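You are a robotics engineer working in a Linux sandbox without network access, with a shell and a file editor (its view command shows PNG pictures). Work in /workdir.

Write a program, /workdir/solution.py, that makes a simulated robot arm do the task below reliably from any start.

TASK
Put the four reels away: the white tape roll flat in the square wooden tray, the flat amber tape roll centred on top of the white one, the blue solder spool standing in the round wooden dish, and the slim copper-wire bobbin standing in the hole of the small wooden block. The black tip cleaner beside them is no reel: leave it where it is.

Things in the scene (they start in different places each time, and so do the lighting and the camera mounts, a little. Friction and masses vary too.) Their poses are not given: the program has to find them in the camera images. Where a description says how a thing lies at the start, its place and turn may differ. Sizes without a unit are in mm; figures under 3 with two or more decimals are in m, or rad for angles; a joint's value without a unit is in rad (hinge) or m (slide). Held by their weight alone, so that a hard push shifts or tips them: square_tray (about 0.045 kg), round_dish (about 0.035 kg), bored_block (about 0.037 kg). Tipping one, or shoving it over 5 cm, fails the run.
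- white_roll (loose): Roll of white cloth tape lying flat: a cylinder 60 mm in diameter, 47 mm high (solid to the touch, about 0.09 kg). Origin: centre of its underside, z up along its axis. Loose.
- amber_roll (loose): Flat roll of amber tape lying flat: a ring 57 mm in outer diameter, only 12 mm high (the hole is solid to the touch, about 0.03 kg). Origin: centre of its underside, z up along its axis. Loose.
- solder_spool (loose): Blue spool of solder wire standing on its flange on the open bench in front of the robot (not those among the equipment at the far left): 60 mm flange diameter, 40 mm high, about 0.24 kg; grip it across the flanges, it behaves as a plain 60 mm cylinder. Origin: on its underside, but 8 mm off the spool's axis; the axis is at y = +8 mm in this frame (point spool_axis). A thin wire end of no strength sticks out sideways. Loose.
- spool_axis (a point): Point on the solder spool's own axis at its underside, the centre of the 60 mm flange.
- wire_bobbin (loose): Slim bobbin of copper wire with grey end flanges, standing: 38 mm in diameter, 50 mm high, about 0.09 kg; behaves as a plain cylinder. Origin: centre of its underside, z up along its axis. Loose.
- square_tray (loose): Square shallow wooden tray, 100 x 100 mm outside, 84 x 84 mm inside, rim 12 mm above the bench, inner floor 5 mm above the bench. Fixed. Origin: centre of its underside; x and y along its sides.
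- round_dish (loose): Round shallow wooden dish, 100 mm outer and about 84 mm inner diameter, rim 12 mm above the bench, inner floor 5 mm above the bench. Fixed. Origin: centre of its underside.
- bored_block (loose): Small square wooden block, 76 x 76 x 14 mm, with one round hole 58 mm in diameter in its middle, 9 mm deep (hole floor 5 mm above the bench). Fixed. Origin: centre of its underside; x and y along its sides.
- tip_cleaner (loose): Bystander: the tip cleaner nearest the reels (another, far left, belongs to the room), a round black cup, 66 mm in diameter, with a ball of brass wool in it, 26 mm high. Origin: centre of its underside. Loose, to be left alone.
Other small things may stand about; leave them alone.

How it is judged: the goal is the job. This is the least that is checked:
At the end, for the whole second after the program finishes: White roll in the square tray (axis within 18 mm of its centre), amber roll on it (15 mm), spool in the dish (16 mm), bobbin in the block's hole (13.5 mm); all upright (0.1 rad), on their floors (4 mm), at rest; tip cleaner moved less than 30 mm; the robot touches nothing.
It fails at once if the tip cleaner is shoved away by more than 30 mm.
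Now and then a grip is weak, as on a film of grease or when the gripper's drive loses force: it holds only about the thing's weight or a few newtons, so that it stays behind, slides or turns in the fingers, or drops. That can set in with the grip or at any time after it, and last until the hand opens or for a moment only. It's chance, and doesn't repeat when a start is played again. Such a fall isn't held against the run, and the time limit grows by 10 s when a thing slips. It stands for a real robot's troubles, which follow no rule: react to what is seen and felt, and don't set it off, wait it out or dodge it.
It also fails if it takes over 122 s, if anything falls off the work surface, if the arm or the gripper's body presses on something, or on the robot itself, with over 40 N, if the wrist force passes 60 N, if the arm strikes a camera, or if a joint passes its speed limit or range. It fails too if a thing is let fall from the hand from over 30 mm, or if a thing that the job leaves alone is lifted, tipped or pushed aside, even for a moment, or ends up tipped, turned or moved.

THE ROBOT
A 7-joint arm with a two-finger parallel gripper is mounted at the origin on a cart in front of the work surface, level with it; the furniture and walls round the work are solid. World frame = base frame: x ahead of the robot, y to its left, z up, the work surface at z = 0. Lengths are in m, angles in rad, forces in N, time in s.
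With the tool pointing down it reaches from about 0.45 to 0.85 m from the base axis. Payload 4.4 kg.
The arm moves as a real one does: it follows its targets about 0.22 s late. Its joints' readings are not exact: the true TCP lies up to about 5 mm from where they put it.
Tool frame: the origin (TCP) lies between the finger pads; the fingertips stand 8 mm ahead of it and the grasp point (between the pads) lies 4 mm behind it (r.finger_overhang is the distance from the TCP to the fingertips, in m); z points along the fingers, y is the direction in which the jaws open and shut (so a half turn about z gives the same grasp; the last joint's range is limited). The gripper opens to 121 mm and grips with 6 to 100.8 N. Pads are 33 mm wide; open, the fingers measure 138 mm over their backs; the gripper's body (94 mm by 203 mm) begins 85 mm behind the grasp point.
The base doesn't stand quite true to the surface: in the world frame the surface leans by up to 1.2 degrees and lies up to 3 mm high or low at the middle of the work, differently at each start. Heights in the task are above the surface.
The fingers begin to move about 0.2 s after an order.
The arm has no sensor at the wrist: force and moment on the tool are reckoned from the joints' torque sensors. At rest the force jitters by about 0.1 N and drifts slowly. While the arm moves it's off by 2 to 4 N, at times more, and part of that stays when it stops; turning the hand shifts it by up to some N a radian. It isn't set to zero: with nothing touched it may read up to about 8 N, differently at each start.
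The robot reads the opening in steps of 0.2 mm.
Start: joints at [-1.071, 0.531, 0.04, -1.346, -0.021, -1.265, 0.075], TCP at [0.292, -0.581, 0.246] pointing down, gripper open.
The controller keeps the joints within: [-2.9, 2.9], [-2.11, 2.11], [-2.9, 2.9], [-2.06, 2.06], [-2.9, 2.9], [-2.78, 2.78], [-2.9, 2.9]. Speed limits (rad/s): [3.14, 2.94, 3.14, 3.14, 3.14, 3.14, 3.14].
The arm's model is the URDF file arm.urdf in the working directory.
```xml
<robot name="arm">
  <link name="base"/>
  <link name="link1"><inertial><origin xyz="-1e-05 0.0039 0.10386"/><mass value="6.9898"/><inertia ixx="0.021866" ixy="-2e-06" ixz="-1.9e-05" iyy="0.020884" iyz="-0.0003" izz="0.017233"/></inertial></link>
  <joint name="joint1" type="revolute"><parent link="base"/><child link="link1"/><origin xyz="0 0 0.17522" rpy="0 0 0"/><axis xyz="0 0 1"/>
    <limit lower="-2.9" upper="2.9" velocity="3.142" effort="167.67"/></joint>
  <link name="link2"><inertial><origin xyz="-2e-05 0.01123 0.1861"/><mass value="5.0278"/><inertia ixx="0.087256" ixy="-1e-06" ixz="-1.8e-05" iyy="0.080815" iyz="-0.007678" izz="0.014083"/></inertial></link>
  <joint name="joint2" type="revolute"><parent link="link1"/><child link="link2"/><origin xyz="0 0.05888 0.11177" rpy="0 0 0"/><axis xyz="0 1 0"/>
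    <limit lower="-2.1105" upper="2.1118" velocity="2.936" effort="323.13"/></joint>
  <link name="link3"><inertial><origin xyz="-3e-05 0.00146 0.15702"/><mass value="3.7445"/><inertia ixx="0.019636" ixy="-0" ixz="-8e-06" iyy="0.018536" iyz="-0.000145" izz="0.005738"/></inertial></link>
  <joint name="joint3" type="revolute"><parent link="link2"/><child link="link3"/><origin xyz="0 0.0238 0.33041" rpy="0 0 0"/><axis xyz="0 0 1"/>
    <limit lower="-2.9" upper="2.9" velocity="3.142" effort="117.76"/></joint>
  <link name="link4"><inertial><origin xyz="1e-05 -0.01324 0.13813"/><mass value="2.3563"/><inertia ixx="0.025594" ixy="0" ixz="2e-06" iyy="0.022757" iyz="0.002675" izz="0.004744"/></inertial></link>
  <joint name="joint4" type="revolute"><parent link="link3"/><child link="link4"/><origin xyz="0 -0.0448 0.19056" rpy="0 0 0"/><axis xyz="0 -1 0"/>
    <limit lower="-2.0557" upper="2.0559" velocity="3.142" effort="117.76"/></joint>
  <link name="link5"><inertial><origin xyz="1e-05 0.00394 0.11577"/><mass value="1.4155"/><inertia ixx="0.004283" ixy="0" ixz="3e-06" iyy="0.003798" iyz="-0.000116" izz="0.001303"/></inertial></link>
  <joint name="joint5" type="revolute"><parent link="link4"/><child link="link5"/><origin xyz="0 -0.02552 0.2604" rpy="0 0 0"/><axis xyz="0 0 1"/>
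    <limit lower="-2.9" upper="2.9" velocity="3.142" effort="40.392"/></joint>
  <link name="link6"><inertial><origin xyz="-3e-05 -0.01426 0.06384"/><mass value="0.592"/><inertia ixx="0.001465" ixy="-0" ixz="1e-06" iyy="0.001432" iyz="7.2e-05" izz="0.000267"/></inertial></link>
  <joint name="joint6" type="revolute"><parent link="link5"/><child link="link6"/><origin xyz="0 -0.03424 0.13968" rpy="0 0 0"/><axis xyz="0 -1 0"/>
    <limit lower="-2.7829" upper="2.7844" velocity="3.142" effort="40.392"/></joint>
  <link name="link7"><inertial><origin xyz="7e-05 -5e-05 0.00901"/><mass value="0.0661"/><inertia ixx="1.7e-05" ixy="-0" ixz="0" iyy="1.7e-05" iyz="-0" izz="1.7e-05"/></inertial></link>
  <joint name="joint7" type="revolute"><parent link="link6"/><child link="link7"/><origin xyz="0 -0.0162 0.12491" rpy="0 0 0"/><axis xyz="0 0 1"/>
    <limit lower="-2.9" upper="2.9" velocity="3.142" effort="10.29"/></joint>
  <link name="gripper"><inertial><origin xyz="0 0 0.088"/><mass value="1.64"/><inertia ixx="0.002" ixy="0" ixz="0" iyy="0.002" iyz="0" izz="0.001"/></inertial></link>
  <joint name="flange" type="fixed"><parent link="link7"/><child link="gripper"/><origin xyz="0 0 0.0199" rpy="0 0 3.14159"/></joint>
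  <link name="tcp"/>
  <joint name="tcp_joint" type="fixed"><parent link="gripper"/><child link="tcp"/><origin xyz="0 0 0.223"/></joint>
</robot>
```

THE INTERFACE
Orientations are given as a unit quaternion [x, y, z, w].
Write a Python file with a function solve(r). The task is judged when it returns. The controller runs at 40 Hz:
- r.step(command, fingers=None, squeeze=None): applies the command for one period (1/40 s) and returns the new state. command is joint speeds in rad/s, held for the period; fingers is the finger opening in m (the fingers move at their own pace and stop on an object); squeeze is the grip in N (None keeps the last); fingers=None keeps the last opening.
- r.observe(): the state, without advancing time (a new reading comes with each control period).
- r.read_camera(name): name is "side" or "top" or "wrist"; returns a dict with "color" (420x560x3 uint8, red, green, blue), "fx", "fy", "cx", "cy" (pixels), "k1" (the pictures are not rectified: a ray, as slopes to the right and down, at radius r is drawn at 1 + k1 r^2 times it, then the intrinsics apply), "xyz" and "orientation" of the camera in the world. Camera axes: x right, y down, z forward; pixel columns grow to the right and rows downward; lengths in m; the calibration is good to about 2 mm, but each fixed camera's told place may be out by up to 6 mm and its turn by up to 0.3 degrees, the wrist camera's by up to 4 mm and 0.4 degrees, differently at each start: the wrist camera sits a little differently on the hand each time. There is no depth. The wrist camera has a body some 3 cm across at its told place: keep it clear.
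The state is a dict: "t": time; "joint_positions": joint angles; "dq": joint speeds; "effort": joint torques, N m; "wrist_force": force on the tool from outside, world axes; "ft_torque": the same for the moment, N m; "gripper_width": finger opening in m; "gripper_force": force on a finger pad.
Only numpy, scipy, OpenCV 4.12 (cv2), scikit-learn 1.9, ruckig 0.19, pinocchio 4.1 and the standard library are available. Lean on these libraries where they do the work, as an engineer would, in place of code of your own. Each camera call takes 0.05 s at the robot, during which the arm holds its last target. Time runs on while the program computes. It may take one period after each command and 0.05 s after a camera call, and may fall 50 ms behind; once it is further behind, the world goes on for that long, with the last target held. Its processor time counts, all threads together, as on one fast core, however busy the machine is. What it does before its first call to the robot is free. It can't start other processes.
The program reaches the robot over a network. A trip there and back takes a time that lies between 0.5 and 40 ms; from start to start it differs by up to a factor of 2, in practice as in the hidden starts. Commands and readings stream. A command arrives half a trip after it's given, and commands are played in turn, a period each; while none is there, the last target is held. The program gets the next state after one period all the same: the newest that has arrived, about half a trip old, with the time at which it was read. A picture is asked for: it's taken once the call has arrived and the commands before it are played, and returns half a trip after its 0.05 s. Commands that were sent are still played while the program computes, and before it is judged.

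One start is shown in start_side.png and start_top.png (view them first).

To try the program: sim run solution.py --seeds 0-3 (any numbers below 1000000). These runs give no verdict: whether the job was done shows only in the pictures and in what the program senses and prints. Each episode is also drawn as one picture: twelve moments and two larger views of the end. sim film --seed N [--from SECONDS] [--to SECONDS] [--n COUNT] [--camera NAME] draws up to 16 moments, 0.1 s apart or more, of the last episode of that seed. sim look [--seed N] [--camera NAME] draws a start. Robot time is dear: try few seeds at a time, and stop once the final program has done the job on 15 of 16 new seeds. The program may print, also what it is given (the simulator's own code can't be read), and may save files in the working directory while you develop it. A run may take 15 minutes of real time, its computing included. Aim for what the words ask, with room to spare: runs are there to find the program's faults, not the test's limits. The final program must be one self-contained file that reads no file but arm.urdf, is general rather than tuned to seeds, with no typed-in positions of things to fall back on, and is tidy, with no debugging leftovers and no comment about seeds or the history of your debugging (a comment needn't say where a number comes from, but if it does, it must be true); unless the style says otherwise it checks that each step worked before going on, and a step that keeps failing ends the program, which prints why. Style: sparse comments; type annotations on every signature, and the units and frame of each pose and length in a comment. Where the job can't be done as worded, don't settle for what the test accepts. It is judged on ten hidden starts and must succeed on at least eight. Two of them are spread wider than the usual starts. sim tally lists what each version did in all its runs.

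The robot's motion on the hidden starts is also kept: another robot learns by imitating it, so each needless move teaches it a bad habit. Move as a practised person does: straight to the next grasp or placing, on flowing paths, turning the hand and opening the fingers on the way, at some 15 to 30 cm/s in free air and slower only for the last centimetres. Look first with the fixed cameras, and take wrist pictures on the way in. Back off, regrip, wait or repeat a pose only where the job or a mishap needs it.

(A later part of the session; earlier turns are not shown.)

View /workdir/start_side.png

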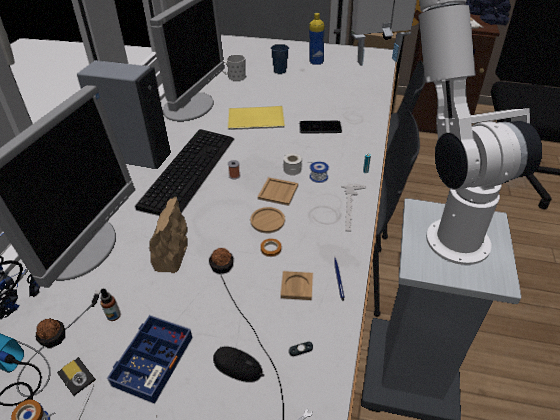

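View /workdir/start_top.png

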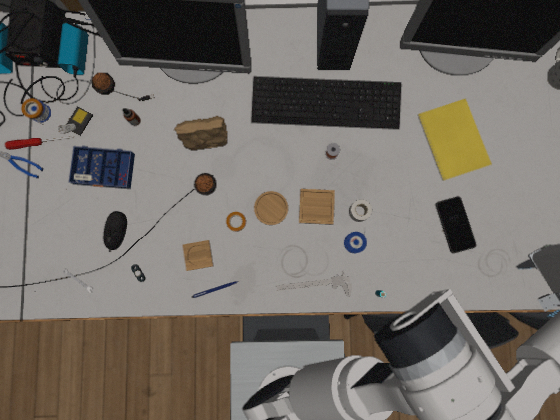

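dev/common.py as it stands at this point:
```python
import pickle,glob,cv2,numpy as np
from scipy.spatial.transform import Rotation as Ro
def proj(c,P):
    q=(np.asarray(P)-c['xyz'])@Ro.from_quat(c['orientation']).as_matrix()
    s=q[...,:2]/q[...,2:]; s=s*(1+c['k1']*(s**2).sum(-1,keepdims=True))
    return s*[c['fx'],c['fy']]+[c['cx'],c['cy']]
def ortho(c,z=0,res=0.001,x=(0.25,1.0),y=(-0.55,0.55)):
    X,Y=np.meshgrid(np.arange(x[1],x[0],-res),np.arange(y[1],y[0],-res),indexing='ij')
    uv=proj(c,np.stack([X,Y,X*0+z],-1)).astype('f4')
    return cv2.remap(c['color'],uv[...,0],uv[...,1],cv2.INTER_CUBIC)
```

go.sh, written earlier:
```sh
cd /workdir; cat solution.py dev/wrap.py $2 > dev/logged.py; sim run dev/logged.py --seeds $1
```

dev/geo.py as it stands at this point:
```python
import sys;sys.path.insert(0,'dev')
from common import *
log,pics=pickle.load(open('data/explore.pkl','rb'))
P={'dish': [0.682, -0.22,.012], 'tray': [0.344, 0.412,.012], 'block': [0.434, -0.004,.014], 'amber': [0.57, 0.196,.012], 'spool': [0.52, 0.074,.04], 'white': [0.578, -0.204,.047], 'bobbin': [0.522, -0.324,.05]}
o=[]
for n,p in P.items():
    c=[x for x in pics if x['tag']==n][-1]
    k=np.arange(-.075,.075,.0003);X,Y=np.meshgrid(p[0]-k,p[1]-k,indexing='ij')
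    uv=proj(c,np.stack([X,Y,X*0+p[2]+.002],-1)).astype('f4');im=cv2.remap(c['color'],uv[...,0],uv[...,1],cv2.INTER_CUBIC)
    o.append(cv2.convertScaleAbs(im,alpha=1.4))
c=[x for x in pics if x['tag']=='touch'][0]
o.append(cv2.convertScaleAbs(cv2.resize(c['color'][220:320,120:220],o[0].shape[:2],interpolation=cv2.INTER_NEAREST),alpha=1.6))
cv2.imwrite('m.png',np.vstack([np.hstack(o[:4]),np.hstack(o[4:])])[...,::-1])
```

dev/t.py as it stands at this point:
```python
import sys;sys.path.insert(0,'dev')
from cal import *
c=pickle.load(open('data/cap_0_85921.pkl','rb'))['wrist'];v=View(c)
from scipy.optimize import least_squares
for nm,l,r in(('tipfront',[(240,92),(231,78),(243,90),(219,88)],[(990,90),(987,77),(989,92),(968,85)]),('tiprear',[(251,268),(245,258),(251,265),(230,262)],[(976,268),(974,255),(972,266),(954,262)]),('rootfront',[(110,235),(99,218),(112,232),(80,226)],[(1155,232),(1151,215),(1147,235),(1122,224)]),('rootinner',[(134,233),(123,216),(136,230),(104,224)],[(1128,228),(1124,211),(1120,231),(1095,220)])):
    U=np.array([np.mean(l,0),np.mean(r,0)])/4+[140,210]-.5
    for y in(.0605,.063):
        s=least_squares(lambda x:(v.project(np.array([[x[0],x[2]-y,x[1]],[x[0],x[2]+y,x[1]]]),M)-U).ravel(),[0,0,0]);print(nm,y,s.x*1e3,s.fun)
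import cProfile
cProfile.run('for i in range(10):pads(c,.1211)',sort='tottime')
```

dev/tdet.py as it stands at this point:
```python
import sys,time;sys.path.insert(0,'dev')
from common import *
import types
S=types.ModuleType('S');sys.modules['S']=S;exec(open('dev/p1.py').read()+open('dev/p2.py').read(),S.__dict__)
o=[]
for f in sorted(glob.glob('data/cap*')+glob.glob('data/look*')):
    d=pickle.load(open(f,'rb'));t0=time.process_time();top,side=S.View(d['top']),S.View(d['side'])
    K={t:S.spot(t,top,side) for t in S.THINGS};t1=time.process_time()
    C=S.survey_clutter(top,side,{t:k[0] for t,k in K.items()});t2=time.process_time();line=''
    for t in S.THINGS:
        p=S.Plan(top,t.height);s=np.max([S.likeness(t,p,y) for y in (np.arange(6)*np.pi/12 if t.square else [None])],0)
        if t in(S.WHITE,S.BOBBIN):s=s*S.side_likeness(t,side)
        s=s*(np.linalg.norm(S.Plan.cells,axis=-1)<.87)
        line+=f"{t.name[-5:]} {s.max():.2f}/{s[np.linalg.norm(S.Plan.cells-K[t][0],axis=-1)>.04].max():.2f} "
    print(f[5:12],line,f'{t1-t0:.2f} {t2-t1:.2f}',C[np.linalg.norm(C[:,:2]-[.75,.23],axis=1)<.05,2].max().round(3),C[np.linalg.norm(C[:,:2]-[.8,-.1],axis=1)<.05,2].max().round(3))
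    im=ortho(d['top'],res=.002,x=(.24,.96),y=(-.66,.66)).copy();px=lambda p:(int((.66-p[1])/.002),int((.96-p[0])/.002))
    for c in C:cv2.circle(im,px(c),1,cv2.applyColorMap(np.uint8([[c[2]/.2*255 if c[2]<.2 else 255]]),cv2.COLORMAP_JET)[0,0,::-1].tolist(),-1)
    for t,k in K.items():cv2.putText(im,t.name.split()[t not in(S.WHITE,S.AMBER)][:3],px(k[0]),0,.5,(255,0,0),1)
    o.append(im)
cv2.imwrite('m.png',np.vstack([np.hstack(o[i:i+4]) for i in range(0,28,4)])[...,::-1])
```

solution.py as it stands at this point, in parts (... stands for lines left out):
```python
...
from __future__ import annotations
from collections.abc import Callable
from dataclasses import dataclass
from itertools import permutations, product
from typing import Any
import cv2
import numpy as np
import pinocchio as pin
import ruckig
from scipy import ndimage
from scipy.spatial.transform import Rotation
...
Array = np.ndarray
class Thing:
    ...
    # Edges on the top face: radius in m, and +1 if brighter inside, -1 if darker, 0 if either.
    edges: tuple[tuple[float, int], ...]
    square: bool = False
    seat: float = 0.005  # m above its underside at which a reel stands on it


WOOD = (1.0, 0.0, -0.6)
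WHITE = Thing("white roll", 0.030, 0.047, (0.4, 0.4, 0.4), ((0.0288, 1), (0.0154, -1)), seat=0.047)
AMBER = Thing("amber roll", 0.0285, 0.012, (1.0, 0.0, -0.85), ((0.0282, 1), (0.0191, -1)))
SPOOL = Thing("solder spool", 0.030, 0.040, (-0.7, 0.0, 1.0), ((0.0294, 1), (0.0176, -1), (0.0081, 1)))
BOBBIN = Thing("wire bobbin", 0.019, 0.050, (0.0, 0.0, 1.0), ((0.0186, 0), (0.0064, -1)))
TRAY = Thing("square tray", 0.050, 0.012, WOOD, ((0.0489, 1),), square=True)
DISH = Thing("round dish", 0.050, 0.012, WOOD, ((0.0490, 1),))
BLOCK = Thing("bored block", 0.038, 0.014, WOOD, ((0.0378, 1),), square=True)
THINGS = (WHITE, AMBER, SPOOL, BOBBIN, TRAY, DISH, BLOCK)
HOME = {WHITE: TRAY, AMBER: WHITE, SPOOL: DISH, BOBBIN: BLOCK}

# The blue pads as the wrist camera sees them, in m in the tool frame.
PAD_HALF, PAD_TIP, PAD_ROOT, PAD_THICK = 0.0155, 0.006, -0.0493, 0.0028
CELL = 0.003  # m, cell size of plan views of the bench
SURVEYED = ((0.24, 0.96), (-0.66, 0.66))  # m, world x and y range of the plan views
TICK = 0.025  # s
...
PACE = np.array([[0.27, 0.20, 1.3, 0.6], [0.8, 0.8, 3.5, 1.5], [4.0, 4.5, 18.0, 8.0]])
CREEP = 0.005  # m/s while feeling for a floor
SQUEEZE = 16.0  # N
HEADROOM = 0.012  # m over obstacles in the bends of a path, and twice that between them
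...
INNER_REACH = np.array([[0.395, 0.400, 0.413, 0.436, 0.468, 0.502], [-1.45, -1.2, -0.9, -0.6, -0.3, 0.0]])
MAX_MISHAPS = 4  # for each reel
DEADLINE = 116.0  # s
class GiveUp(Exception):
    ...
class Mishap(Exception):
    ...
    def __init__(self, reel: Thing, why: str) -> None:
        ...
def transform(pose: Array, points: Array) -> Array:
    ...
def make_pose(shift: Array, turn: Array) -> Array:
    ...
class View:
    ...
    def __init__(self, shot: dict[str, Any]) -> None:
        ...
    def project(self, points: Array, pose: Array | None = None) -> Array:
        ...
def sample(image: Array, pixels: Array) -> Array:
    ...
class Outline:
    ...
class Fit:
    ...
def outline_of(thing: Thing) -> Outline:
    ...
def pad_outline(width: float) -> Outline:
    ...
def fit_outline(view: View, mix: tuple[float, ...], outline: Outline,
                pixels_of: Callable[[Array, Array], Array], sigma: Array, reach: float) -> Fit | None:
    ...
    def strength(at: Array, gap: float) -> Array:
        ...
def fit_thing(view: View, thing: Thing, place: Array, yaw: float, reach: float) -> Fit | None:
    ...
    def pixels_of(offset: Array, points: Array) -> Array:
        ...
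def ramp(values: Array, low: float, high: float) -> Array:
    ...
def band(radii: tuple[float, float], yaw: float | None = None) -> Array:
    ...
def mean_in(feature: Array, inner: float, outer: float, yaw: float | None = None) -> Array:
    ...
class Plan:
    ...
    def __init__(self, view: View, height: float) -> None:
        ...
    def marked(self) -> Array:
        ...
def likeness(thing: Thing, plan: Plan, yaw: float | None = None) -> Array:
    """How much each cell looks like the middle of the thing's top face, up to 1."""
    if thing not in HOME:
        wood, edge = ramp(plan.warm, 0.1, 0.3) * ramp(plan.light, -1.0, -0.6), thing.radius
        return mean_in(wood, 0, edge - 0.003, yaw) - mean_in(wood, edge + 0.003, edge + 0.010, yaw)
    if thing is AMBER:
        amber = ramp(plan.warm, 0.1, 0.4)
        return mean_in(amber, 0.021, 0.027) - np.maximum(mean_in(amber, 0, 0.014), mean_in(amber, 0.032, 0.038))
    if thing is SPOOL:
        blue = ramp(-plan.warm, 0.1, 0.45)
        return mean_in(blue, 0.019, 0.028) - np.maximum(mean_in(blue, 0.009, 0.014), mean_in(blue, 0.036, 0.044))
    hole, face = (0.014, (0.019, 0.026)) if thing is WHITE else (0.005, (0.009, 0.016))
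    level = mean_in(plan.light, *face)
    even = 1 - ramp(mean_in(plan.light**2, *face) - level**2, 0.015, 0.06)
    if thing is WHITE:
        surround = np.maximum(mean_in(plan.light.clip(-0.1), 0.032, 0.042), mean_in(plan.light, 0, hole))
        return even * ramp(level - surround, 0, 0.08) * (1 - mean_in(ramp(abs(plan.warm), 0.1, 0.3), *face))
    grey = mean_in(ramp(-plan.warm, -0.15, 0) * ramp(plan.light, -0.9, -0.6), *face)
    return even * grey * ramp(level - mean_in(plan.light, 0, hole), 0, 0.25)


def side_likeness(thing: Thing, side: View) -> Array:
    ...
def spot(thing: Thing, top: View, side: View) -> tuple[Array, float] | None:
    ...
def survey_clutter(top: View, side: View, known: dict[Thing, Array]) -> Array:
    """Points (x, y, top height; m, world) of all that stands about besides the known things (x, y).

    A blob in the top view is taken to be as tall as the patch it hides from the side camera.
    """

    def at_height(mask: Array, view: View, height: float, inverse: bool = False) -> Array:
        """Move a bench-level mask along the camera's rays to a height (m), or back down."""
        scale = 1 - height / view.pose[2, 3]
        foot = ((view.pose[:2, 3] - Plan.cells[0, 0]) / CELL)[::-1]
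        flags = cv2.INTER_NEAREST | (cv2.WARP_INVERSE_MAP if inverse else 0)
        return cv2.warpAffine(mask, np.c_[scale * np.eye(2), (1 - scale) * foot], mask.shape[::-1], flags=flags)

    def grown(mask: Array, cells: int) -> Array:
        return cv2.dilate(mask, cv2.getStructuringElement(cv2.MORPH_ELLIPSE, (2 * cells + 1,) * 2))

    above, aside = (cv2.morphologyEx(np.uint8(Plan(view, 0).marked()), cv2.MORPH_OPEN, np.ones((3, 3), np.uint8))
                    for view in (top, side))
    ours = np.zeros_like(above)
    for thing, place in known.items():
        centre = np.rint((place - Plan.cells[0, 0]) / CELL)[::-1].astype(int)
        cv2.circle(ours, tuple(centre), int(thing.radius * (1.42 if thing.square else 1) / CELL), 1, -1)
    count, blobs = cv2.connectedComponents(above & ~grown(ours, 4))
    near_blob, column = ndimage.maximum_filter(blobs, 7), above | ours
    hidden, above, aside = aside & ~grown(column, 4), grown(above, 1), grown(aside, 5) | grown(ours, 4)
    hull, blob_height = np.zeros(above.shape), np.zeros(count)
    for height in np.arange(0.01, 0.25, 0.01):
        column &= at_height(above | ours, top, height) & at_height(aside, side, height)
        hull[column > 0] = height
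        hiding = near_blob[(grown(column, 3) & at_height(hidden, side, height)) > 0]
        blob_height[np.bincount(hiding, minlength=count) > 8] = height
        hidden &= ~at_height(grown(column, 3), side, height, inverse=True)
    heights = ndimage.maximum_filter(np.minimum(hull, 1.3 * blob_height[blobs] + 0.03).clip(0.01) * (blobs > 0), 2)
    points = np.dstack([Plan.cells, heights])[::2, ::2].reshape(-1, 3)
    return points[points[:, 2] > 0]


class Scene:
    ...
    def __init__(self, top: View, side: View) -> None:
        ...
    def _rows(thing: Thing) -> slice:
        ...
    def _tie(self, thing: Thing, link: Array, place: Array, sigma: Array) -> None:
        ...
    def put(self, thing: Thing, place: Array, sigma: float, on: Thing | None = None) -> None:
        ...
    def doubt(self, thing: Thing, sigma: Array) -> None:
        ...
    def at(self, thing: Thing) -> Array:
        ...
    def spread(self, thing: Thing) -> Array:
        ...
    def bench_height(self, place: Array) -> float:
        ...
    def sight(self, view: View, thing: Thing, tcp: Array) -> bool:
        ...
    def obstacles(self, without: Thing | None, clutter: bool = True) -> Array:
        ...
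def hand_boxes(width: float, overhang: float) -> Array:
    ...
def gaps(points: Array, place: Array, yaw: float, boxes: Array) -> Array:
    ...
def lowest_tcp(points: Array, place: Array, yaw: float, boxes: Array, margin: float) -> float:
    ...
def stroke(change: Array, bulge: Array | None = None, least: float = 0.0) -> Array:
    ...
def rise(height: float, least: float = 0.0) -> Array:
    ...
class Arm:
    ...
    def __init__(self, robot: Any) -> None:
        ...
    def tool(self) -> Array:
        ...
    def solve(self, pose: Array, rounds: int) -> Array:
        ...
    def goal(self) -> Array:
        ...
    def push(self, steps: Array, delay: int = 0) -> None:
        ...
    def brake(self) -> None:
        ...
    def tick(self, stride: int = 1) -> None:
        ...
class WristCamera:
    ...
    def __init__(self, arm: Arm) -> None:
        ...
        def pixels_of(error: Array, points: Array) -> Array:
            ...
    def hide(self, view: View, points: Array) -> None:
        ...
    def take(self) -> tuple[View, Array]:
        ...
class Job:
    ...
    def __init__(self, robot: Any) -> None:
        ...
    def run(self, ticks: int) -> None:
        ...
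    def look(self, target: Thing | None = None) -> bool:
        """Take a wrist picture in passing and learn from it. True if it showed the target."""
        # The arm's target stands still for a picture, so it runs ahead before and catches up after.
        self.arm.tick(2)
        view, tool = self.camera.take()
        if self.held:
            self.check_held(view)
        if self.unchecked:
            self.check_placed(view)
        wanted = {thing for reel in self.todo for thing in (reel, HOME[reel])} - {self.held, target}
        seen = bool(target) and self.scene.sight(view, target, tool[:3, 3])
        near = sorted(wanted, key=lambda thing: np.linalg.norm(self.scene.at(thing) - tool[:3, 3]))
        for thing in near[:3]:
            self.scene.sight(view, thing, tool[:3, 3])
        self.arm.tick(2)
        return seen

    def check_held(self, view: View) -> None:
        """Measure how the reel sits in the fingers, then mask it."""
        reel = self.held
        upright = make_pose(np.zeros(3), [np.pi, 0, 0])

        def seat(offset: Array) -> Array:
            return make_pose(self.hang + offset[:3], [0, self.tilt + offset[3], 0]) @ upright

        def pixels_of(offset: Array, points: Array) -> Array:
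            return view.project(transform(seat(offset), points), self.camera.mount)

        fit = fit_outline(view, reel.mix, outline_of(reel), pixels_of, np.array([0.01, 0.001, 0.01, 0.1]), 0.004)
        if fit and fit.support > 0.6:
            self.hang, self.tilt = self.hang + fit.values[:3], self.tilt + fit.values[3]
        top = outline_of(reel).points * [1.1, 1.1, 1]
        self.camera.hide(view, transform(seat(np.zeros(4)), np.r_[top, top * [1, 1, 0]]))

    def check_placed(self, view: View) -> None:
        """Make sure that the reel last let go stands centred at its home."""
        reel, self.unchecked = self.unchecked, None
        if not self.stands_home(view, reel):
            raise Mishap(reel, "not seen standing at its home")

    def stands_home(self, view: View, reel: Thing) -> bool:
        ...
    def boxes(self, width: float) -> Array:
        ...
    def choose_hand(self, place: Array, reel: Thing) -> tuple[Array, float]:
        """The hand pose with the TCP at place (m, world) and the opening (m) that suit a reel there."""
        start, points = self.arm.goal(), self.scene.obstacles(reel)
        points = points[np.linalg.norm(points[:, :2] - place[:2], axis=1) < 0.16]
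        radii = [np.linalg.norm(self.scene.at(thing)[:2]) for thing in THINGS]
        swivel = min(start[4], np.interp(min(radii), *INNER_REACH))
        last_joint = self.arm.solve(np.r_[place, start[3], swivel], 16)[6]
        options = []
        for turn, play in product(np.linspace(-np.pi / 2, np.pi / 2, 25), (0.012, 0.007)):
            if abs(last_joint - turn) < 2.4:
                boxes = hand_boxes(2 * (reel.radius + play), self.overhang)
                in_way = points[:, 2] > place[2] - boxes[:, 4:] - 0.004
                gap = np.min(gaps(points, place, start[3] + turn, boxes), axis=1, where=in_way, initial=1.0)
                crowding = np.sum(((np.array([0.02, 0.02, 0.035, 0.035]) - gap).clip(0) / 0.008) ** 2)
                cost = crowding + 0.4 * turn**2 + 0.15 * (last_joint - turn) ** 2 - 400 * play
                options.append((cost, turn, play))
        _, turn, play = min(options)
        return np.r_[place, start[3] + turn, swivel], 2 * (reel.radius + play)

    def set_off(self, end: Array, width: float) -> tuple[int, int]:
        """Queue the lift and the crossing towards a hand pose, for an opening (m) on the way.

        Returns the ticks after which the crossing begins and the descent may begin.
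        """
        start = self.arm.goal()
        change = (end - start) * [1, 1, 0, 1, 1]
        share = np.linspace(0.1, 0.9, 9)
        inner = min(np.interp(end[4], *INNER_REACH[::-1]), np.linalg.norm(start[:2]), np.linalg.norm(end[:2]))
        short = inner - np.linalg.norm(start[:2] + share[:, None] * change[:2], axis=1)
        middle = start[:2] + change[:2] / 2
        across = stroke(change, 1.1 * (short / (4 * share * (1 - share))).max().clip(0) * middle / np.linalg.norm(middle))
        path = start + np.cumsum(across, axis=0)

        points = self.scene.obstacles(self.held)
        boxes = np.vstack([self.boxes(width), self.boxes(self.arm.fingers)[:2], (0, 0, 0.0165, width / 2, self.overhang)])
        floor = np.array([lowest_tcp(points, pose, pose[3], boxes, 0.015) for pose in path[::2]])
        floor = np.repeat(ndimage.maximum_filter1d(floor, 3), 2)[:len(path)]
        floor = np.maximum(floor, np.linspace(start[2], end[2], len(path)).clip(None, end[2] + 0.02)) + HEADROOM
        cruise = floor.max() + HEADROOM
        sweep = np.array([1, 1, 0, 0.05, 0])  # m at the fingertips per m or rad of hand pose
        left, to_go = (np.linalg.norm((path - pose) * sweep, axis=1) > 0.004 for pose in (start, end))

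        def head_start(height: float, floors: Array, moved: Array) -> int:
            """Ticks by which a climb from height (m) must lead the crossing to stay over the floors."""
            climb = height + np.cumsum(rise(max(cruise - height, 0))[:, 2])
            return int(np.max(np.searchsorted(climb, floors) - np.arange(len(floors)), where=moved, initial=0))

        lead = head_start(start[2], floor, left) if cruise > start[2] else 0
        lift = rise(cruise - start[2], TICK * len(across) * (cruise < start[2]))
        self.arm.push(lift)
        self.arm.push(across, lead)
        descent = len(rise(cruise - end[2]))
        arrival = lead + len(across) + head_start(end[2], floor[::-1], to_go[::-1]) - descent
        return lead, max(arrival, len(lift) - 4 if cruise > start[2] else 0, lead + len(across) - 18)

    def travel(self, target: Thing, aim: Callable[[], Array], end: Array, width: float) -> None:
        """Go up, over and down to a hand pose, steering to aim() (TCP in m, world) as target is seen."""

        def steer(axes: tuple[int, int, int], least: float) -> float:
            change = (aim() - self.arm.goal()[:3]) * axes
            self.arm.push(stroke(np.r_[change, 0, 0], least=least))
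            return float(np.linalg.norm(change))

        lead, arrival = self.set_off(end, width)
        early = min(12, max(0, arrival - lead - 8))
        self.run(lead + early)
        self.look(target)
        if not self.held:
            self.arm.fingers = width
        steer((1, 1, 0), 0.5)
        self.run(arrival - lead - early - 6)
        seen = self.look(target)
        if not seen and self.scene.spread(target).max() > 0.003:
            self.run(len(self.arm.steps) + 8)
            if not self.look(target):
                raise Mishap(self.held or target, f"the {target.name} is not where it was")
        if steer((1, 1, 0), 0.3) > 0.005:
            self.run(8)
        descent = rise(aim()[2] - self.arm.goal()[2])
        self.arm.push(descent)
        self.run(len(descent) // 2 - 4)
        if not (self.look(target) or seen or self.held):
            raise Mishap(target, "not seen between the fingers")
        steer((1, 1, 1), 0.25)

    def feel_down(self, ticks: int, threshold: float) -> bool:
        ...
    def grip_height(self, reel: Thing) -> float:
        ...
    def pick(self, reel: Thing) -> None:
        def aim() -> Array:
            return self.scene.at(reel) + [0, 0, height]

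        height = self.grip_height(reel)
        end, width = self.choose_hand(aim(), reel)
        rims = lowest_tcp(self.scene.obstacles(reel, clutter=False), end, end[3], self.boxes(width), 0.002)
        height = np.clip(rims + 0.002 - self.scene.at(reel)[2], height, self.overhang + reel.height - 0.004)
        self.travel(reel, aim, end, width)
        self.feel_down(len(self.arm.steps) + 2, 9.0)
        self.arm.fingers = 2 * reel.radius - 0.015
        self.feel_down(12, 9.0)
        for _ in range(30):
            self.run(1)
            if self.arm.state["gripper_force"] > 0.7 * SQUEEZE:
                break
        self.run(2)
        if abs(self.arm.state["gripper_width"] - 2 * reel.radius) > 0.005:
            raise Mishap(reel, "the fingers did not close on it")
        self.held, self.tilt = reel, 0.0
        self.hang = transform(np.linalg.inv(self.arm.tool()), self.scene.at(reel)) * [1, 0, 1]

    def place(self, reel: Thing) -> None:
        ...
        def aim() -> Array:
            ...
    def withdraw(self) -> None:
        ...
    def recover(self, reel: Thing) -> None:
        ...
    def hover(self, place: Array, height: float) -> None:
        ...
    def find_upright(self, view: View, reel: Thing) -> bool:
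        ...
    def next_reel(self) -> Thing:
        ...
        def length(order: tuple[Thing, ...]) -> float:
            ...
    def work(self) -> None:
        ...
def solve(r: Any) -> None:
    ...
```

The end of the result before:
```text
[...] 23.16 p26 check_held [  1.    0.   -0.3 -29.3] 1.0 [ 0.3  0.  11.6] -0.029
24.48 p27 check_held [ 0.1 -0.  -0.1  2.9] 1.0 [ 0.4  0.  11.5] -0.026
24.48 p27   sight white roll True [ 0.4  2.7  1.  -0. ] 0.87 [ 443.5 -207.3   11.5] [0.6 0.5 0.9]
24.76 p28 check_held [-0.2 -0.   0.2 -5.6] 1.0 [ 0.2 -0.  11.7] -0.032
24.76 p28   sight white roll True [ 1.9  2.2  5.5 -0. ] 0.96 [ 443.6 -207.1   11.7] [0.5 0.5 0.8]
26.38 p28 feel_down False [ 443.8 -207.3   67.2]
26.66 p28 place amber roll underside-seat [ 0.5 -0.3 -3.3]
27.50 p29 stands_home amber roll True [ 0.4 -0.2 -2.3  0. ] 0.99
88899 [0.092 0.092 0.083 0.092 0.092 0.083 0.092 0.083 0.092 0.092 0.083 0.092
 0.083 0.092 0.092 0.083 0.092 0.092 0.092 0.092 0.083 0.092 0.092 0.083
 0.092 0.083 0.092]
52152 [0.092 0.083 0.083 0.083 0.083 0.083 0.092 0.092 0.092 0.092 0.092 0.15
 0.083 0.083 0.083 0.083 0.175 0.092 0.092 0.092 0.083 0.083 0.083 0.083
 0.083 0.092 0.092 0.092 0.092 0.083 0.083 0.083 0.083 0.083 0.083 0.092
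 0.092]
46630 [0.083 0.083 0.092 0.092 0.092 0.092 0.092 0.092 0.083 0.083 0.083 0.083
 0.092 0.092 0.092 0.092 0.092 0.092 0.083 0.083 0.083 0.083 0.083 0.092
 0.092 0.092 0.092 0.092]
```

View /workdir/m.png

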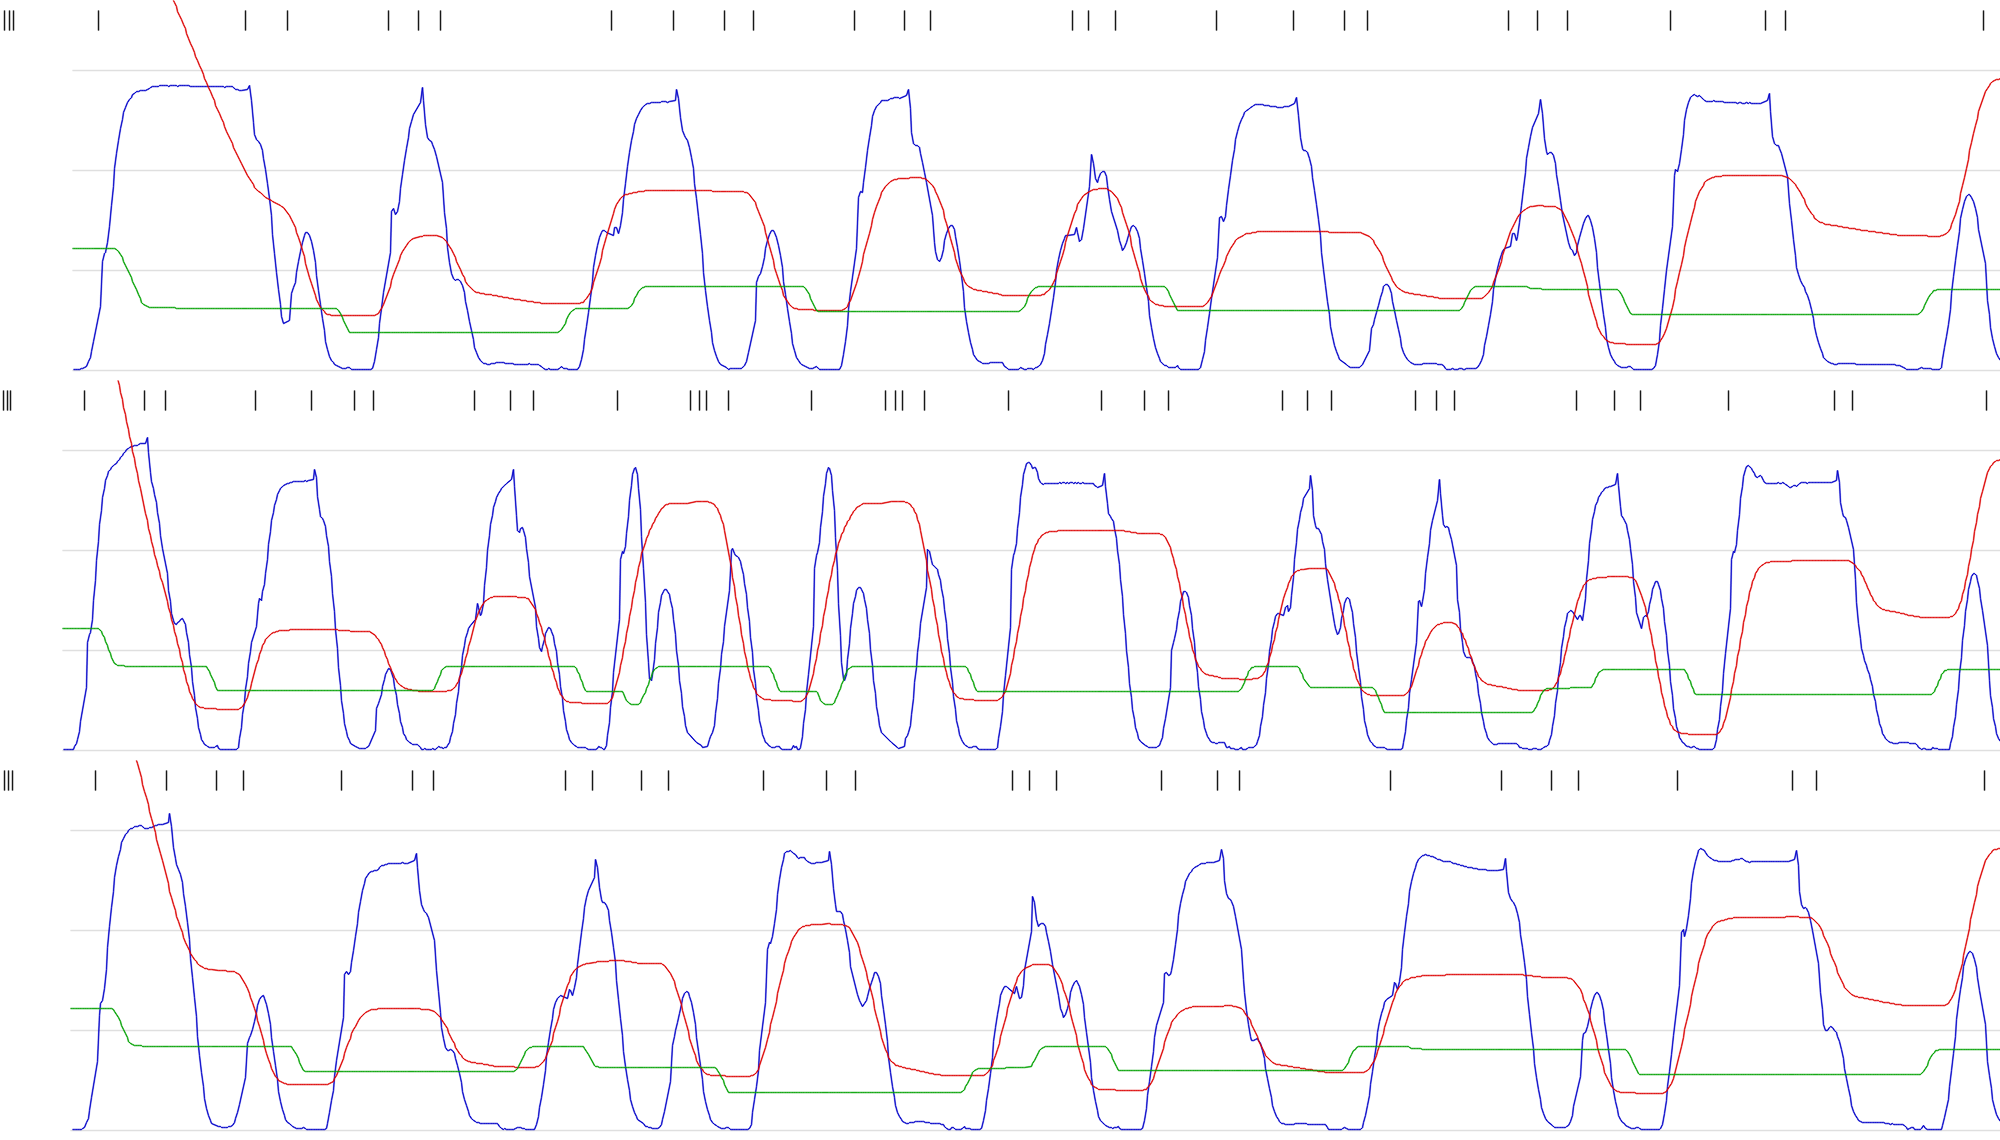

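```bash
cd /workdir; python3 - <<'E'
s=open('solution.py').read()
def rep(a,b):
    global s
    assert s.count(a)==1,(s.count(a),a)
    s=s.replace(a,b)
a=s.index("        def seat(offset: Array)");b=s.index("        top = outline_of(reel).points * [1.1")
s=s[:a]+'''        def seat(offset: Array) -> Array:
            return make_pose(self.hang + offset[:3], [0, self.tilt + offset[3], 0]) @ upright

        def pixels_of(offset: Array, points: Array) -> Array:
            return view.project(transform(seat(offset), points), self.camera.mount)

        for turn, support in ((0.001, 0.8), (0.2, 0.6)):
            sigma = np.array([0.01, 0.001, 0.01, turn])
            fit = fit_outline(view, reel.mix, outline_of(reel), pixels_of, sigma, 0.006)
            if fit and fit.support > support:
                self.hang, self.tilt = self.hang + fit.values[:3], self.tilt + fit.values[3]
                break
'''+s[b:]
rep('''        options = []
''','''        heading = np.arctan2(*(place - start[:3])[1::-1])
        options = []
''')
rep('''                cost = crowding + 0.4 * turn**2 + 0.15 * (last_joint - turn) ** 2 - 400 * play
''','''                backwards = max(0.0, -np.cos(start[3] + turn - heading))  # the hand hides what is behind it
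                cost = crowding + 0.25 * turn**2 + 0.2 * (last_joint - turn) ** 2 + 0.5 * backwards - 400 * play
''')
rep('''        floor = np.maximum(floor, np.linspace(start[2], end[2], len(path)).clip(None, end[2] + 0.02)) + HEADROOM
''','''        floor = np.maximum(floor, max(end[2], start[2] + 0.015 if self.held else 0.0)) + HEADROOM
''')
a=s.index("        seen = self.look(target)\n        if not seen and");b=s.index("        descent = rise(aim()")
s=s[:a]+'''        seen = self.look(target)
        for extra in (-4, 10):
            if not seen and self.scene.spread(target).max() > 0.003:
                self.run(len(self.arm.steps) + extra)
                seen = self.look(target)
        if not seen and self.scene.spread(target).max() > 0.003:
            raise Mishap(self.held or target, f"the {target.name} is not where it was")
        if steer((1, 1, 0), 0.3) > 0.008:
            self.run(6)
'''+s[b:]
rep("self.feel_down(len(self.arm.steps) + 2, 9.0)","self.feel_down(len(self.arm.steps), 9.0)")
open('solution.py','w').write(s)
E
cat > dev/ba.py <<'E'
# per-edge radius check: triangulate each thing from several wrist views, compare with the size-based range
import sys,types,re;sys.path.insert(0,'dev')
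from common import *
from dataclasses import replace
S=types.ModuleType('S');sys.modules['S']=S;exec(open('solution.py').read(),S.__dict__)
import collections;out=collections.defaultdict(list)
for f in glob.glob('data/run_*.txt'):
    for l in open(f):
        n=lambda s:[float(x) for x in re.findall(r'\[([^\]]*)\]',l)[s].split()]
        m=re.search(r'(sight|stands_home) (\w+ \w+) True',l)
        if m and (m[1]!='sight' or max(n(-1))<1.7):out[m[1],m[2]].append(n(0)[2])
        m=re.search(r'place (\w+ \w+)',l)
        if m:out['touch',m[1]].append(n(0)[2])
        m=re.search(r'pick (\w+ \w+)',l)
        if m:held=m[1];h0=n(0)
        if 'check_held' in l and 'nofit' not in l:out['hangz',held].append(n(1)[2]-h0[2]);out['hangx',held].append(n(1)[0]-h0[0])
for k in sorted(out):print(k,len(out[k]),np.mean(out[k]).round(2),np.std(out[k]).round(2))
E
python3 dev/ba.py
python3 - <<'E'
import sys,types;sys.path.insert(0,'dev')
from common import *
S=types.ModuleType('S');sys.modules['S']=S;exec(open('solution.py').read(),S.__dict__)
for f in glob.glob('data/cap*')+['data/look_30.pkl','data/look_33.pkl','data/look_10.pkl']:
    d=pickle.load(open(f,'rb'));top,side=S.View(d['top']),S.View(d['side']);a=S.likeness(S.BOBBIN,S.Plan(top,.05));b=S.side_likeness(S.BOBBIN,side);s=a*b*(np.linalg.norm(S.Plan.cells,axis=-1)<.87)
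    for k in range(2):
        i=np.unravel_index(s.argmax(),s.shape);p=S.Plan.cells[i];print(p.round(3),round(float(a[i]),2),round(float(b[i]),2),end=' | ');s[np.linalg.norm(S.Plan.cells-p,axis=-1)<.04]=0
    print()
# rock height by plane sweep between two wrist views
log,pics=pickle.load(open('data/explore.pkl','rb'))
d=pickle.load(open('data/cap_0_85921.pkl','rb'))
cv2.imwrite('m.png',np.vstack([np.hstack([ortho(c,z,x=(.66,.86),y=(.1,.36),res=.0006) for z in(.1,.12,.14,.16)]) for c in(d['top'],d['side'],pics[23])])[...,::-1])
E
```

View /workdir/m.png

```text
('hangx', 'amber roll') 18 0.51 0.46
('hangx', 'solder spool') 21 -0.64 0.47
('hangx', 'white roll') 23 0.22 1.68
('hangx', 'wire bobbin') 19 -1.44 0.72
('hangz', 'amber roll') 18 -0.18 0.38
('hangz', 'solder spool') 21 0.44 1.18
('hangz', 'white roll') 23 0.42 1.71
('hangz', 'wire bobbin') 19 0.84 1.1
('sight', 'amber roll') 29 -0.2 1.0
('sight', 'bored block') 27 -0.1 1.28
('sight', 'round dish') 9 -0.29 0.85
('sight', 'solder spool') 12 -0.44 1.44
('sight', 'square tray') 5 1.7 1.52
('sight', 'white roll') 41 1.11 1.17
('sight', 'wire bobbin') 18 0.29 1.04
('stands_home', 'amber roll') 6 -0.98 0.78
('stands_home', 'solder spool') 6 1.17 0.98
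('stands_home', 'white roll') 6 2.17 0.79
('stands_home', 'wire bobbin') 6 -1.85 1.76
('touch', 'amber roll') 6 -1.7 0.83
('touch', 'solder spool') 6 0.38 1.01
('touch', 'white roll') 6 1.03 0.57
('touch', 'wire bobbin') 6 -0.68 0.94
[ 0.552 -0.198] 1.0 0.97 | [0.603 0.219] 0.73 0.66 | 
[ 0.513 -0.189] 1.0 0.97 | [0.594 0.24 ] 0.9 0.87 | 
[ 0.522 -0.324] 0.97 0.93 | [0.597 0.24 ] 0.73 0.55 | 
[0.537 0.15 ] 1.0 0.97 | [0.615 0.219] 0.84 0.33 | 
[ 0.426 -0.105] 1.0 1.0 | [0.594 0.246] 0.91 0.55 | 
[0.681 0.123] 1.0 0.57 | [0.348 0.606] 0.99 0.3 | 
[ 0.579 -0.096] 1.0 0.61 | [0.504 0.351] 0.97 0.29 |
```

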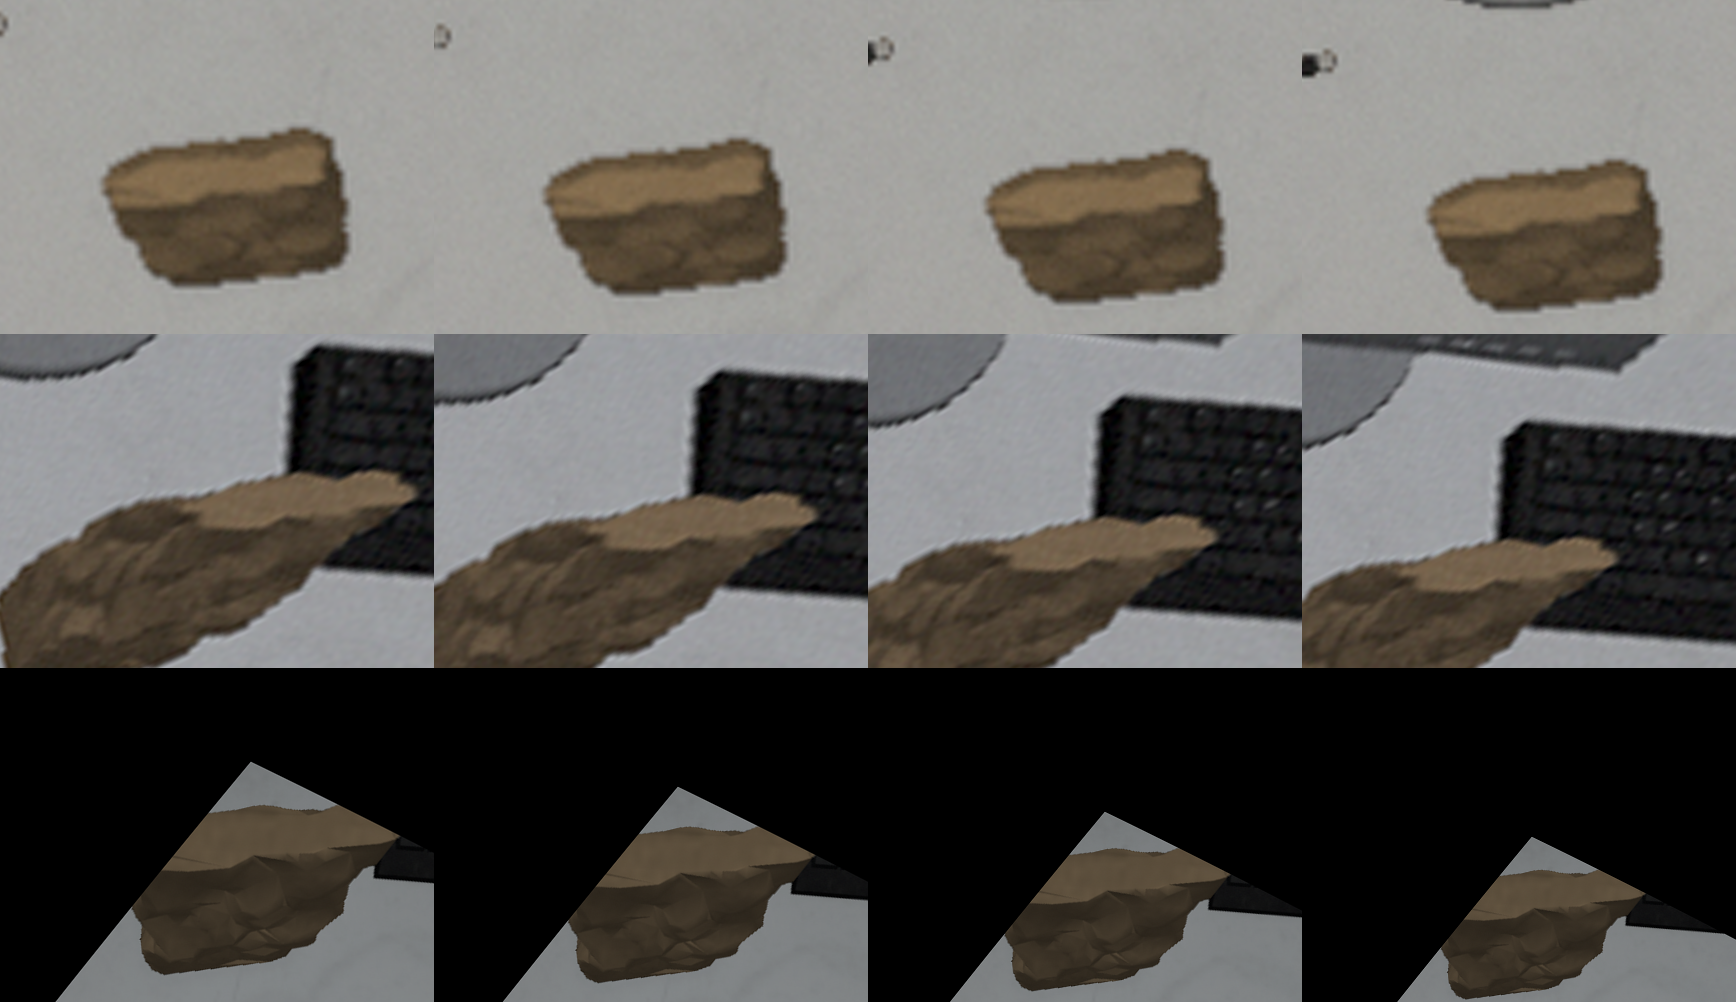

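```bash
cd /workdir; python3 - <<'E'
s=open('solution.py').read()
def rep(a,b):
    global s
    assert s.count(a)==1,(s.count(a),a)
    s=s.replace(a,b)
rep("1.3 * blob_height","1.5 * blob_height")
rep("grey = mean_in(ramp(-plan.warm, -0.15, 0) * ramp(plan.light, -0.9, -0.6), *face)","grey = ramp(-mean_in(plan.warm, *face), -0.01, 0.07) * ramp(level, -0.9, -0.6)")
rep("((0.0288, 1), (0.0154, -1))","((0.0290, 1), (0.0155, -1))")
rep("((0.0489, 1),)","((0.0491, 1),)")
rep("((0.0282, 1), (0.0191, -1))","((0.0281, 1), (0.0191, -1))")
open('solution.py','w').write(s)
s=open('dev/tdet.py').read()
s=s.replace("open('dev/p1.py').read()+open('dev/p2.py').read()","open('solution.py').read()").replace("glob.glob('data/look*'))","glob.glob('data/look*')+glob.glob('data/run*.pkl'))").replace("t0=time.process_time();","d=d if isinstance(d,dict) else dict(top=d[1][1],side=d[1][2]);t0=time.process_time();")
s=s.replace("    im=ortho","    print('     flange warm',S.mean_in(S.Plan(top,.05).warm,.009,.016)[tuple(np.rint((K[S.BOBBIN][0]-S.Plan.cells[0,0])/.003).astype(int))].round(2))\n    im=ortho")
open('dev/tdet.py','w').write(s)
E
OPENBLAS_NUM_THREADS=1 python3 dev/tdet.py | paste - - | awk '{print $1,$3,$9,$18,$19,$22}' | column -c 200
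cat > dev/drop.py <<'E'

# dev only: let go of each reel once in mid-carry to exercise the recovery
D={'done':set(),'n':0,'open':0}
def HOOK(s,f):
    j=J[0]
    if j.held and j.held.name not in D['done']:
        D['n']+=1
        if D['n']==22+(len(s.log)*7)%1+6*len(D['done']):
            D['done'].add(j.held.name);D['open']=5;D['w']=2*j.held.radius+.0015;D['n']=0;P('DROP',j.held.name,j.arm.pose[:3])
    elif not j.held: D['n']=0
    if D['open']:
        D['open']-=1;return D['w']
    return f
E
mkdir -p old; mv data/run_* old/; sh dev/go.sh 10-13 dev/drop.py; for f in data/run_*.txt; do echo $f; grep -E "DROP|place|stands|find" $f; done
```

```text
seed 10: ran (1.94 s, 0.36 s of it while the program computed)
  peaks (forces smoothed over 0.04 s; joint_speed as a share of its limit): {'wrist_N': 0.03, 'joint_speed': 0.0}
  printed:
    Stopped: the fixed cameras do not show the wire bobbin.
    key 79241
seed 11: ran (47.56 s, 1.32 s of it while the program computed)
  peaks (forces smoothed over 0.04 s; joint_speed as a share of its limit): {'wrist_N': 17.23, 'joint_speed': 0.27}
  printed:
    5.3 s: solder spool: slipped out of the fingers
    14.8 s: wire bobbin: slipped out of the fingers
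    19.8 s: wire bobbin: slipped out of the fingers
    29.8 s: white roll: slipped out of the fingers
    39.2 s: amber roll: slipped out of the fingers
    All four reels are put away.
    key 37660
seed 12: ran (20.6 s, 1.03 s of it while the program computed)
  peaks (forces smoothed over 0.04 s; joint_speed as a share of its limit): {'wrist_N': 7.45, 'joint_speed': 0.17}
  printed:
    5.0 s: white roll: slipped out of the fingers
    12.1 s: white roll: not seen standing at its home
    16.7 s: wire bobbin: slipped out of the fingers
    Stopped: the wire bobbin is not to be found.
    key 34089
seed 13: ran (45.28 s, 1.11 s of it while the program computed)
  peaks (forces smoothed over 0.04 s; joint_speed as a share of its limit): {'wrist_N': 10.4, 'joint_speed': 0.27}
  printed:
    4.6 s: wire bobbin: slipped out of the fingers
    15.6 s: white roll: slipped out of the fingers
    26.0 s: solder spool: slipped out of the fingers
    35.7 s: amber roll: slipped out of the fingers
    All four reels are put away.
    key 88280
seed 11 drawn, picture: /workdir/pics/film_17_11.png
seed 12 drawn, picture: /workdir/pics/film_17_12.png
seed 13 drawn, picture: /workdir/pics/film_17_13.png
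4 run
data/run_34089.txt
4.48 p5 DROP white roll [ 519.7 -233.4   67.5]
6.29 p7 stands_home white roll False nofit
6.37 p7 find_upright white roll True [ 0.   0.2 -0.6  0. ] 0.83 [ 519.  -233.8    4.2]
11.53 p13 place white roll underside-seat [ 0.5 -0.2 -0.2]
12.20 p14 stands_home white roll False [ 8.1  0.1  0.8 -0. ] 0.99
13.13 p15 stands_home white roll True [ 7.8  0.3  1.3 -0. ] 0.99
16.26 p20 DROP wire bobbin [498.1  52.7 103.1]
17.80 p21 stands_home wire bobbin False nofit
17.85 p21 find_upright wire bobbin False [ -7.7  23.7 -29.7   0. ] 0.53 [513.4   8.7   1.4]
19.11 p22 stands_home wire bobbin False nofit
19.16 p22 find_upright wire bobbin False nofit [513.4   8.7   1.4]
data/run_37660.txt
4.82 p5 DROP solder spool [ 564.8 -191.8   61.7]
6.58 p8 stands_home solder spool False nofit
6.58 p8 find_upright solder spool True [0.5 1.9 0.9 0. ] 0.97 [ 564.5 -196.1   -1.2]
10.50 p14 place solder spool underside-seat [ 0.9 -0.   1.5]
11.12 p15 stands_home solder spool True [ 0.7  0.4  2.7 -0. ] 0.95
14.30 p19 DROP wire bobbin [ 433.8 -120.7   62.7]
16.06 p21 stands_home wire bobbin False nofit
16.11 p21 find_upright wire bobbin False nofit [ 420.  -177.3   -2.2]
17.38 p22 stands_home wire bobbin False nofit
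17.38 p22 find_upright wire bobbin True [ 0.1  0.1  0.6 -0. ] 0.96 [ 426.1 -149.9   -2.3]
21.02 p27 stands_home wire bobbin False nofit
21.07 p27 find_upright wire bobbin True [ 1.6 -2.  -0.2  0. ] 0.97 [ 424.6 -161.    -2. ]
25.03 p33 place wire bobbin underside-seat [ 0.9 -0.2  0.8]
25.73 p34 stands_home wire bobbin True [ 0.9  0.2  2.5 -0. ] 0.82
29.23 p37 DROP white roll [440.4 216.7  60.3]
30.74 p40 stands_home white roll False [11.1 -3.4  1.1 -0. ] 0.73
30.82 p40 find_upright white roll True [ 3.3  1.9  5.7 -0. ] 0.82 [408.3 256.9  -4.8]
34.71 p46 place white roll underside-seat [0.6 0.4 1.2]
35.40 p47 stands_home white roll True [ 0.9 -2.4  1.7 -0. ] 0.99
38.78 p50 DROP amber roll [530.5  60.2  85.4]
40.35 p51 stands_home amber roll False [ 7.5 -3.7 -1.8 -0. ] 0.35
40.40 p51 find_upright amber roll True [-1.2 -0.1  1.6 -0. ] 0.92 [514.8  77.9  -3.1]
44.94 p57 place amber roll underside-seat [ 0.6  0.1 -1. ]
45.78 p58 stands_home amber roll True [ 0.5 -0.2  0.6  0. ] 0.99
data/run_79241.txt
data/run_88280.txt
4.16 p5 DROP wire bobbin [ 442.7 -257.5   63.5]
5.98 p7 stands_home wire bobbin False nofit
5.98 p7 find_upright wire bobbin True [-1.2 -0.9  0.6 -0. ] 0.95 [ 445.8 -246.9    0. ]
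11.28 p13 place wire bobbin underside-seat [0.8 0.  0.3]
11.97 p14 stands_home wire bobbin True [-0.9 -0.1 -3.6  0. ] 0.93
15.17 p18 DROP white roll [353.7 283.   68.4]
16.90 p19 stands_home white roll False nofit
16.98 p19 find_upright white roll True [ 2.6 -0.1  1.  -0. ] 0.85 [350.6 260.9   3.9]
22.11 p25 place white roll underside-seat [ 0.8 -0.  -0.5]
22.77 p26 stands_home white roll True [ 1.1  0.2  0.5 -0. ] 0.95
25.57 p29 DROP solder spool [ 576.9 -159.8  102.8]
27.10 p30 stands_home solder spool False nofit
27.10 p30 find_upright solder spool True [ 1.8  0.9  6.2 -0. ] 0.94 [ 571.8 -137.1   -0.6]
32.10 p36 place solder spool underside-seat [0.6 0.  5.3]
32.71 p37 stands_home solder spool True [ 4.5 -3.7  0.1  0. ] 0.98
35.30 p41 DROP amber roll [506.5 -61.1  89.4]
36.61 p43 stands_home amber roll False nofit
36.67 p43 find_upright amber roll False nofit [501.8 -79.9   0.7]
37.92 p44 stands_home amber roll False [-8.9  3.9  3.8 -0. ] 0.24
37.92 p44 find_upright amber roll True [-3.6  4.9 -9.1  0. ] 0.83 [497.4 -10.1   1.1]
42.75 p50 place amber roll underside-seat [ 0.6  0.  -3.1]
43.58 p51 stands_home amber roll True [ 1.4 -6.7 -0.4  0. ] 1.0
bash: column: command not found
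Traceback (most recent call last):
  File "/workdir/dev/tdet.py", line 9, in <module>
    C=S.survey_clutter(top,side,{t:k[0] for t,k in K.items()});t2=time.process_time();line=''
                                   ~^^^
TypeError: 'NoneType' object is not subscriptable
```

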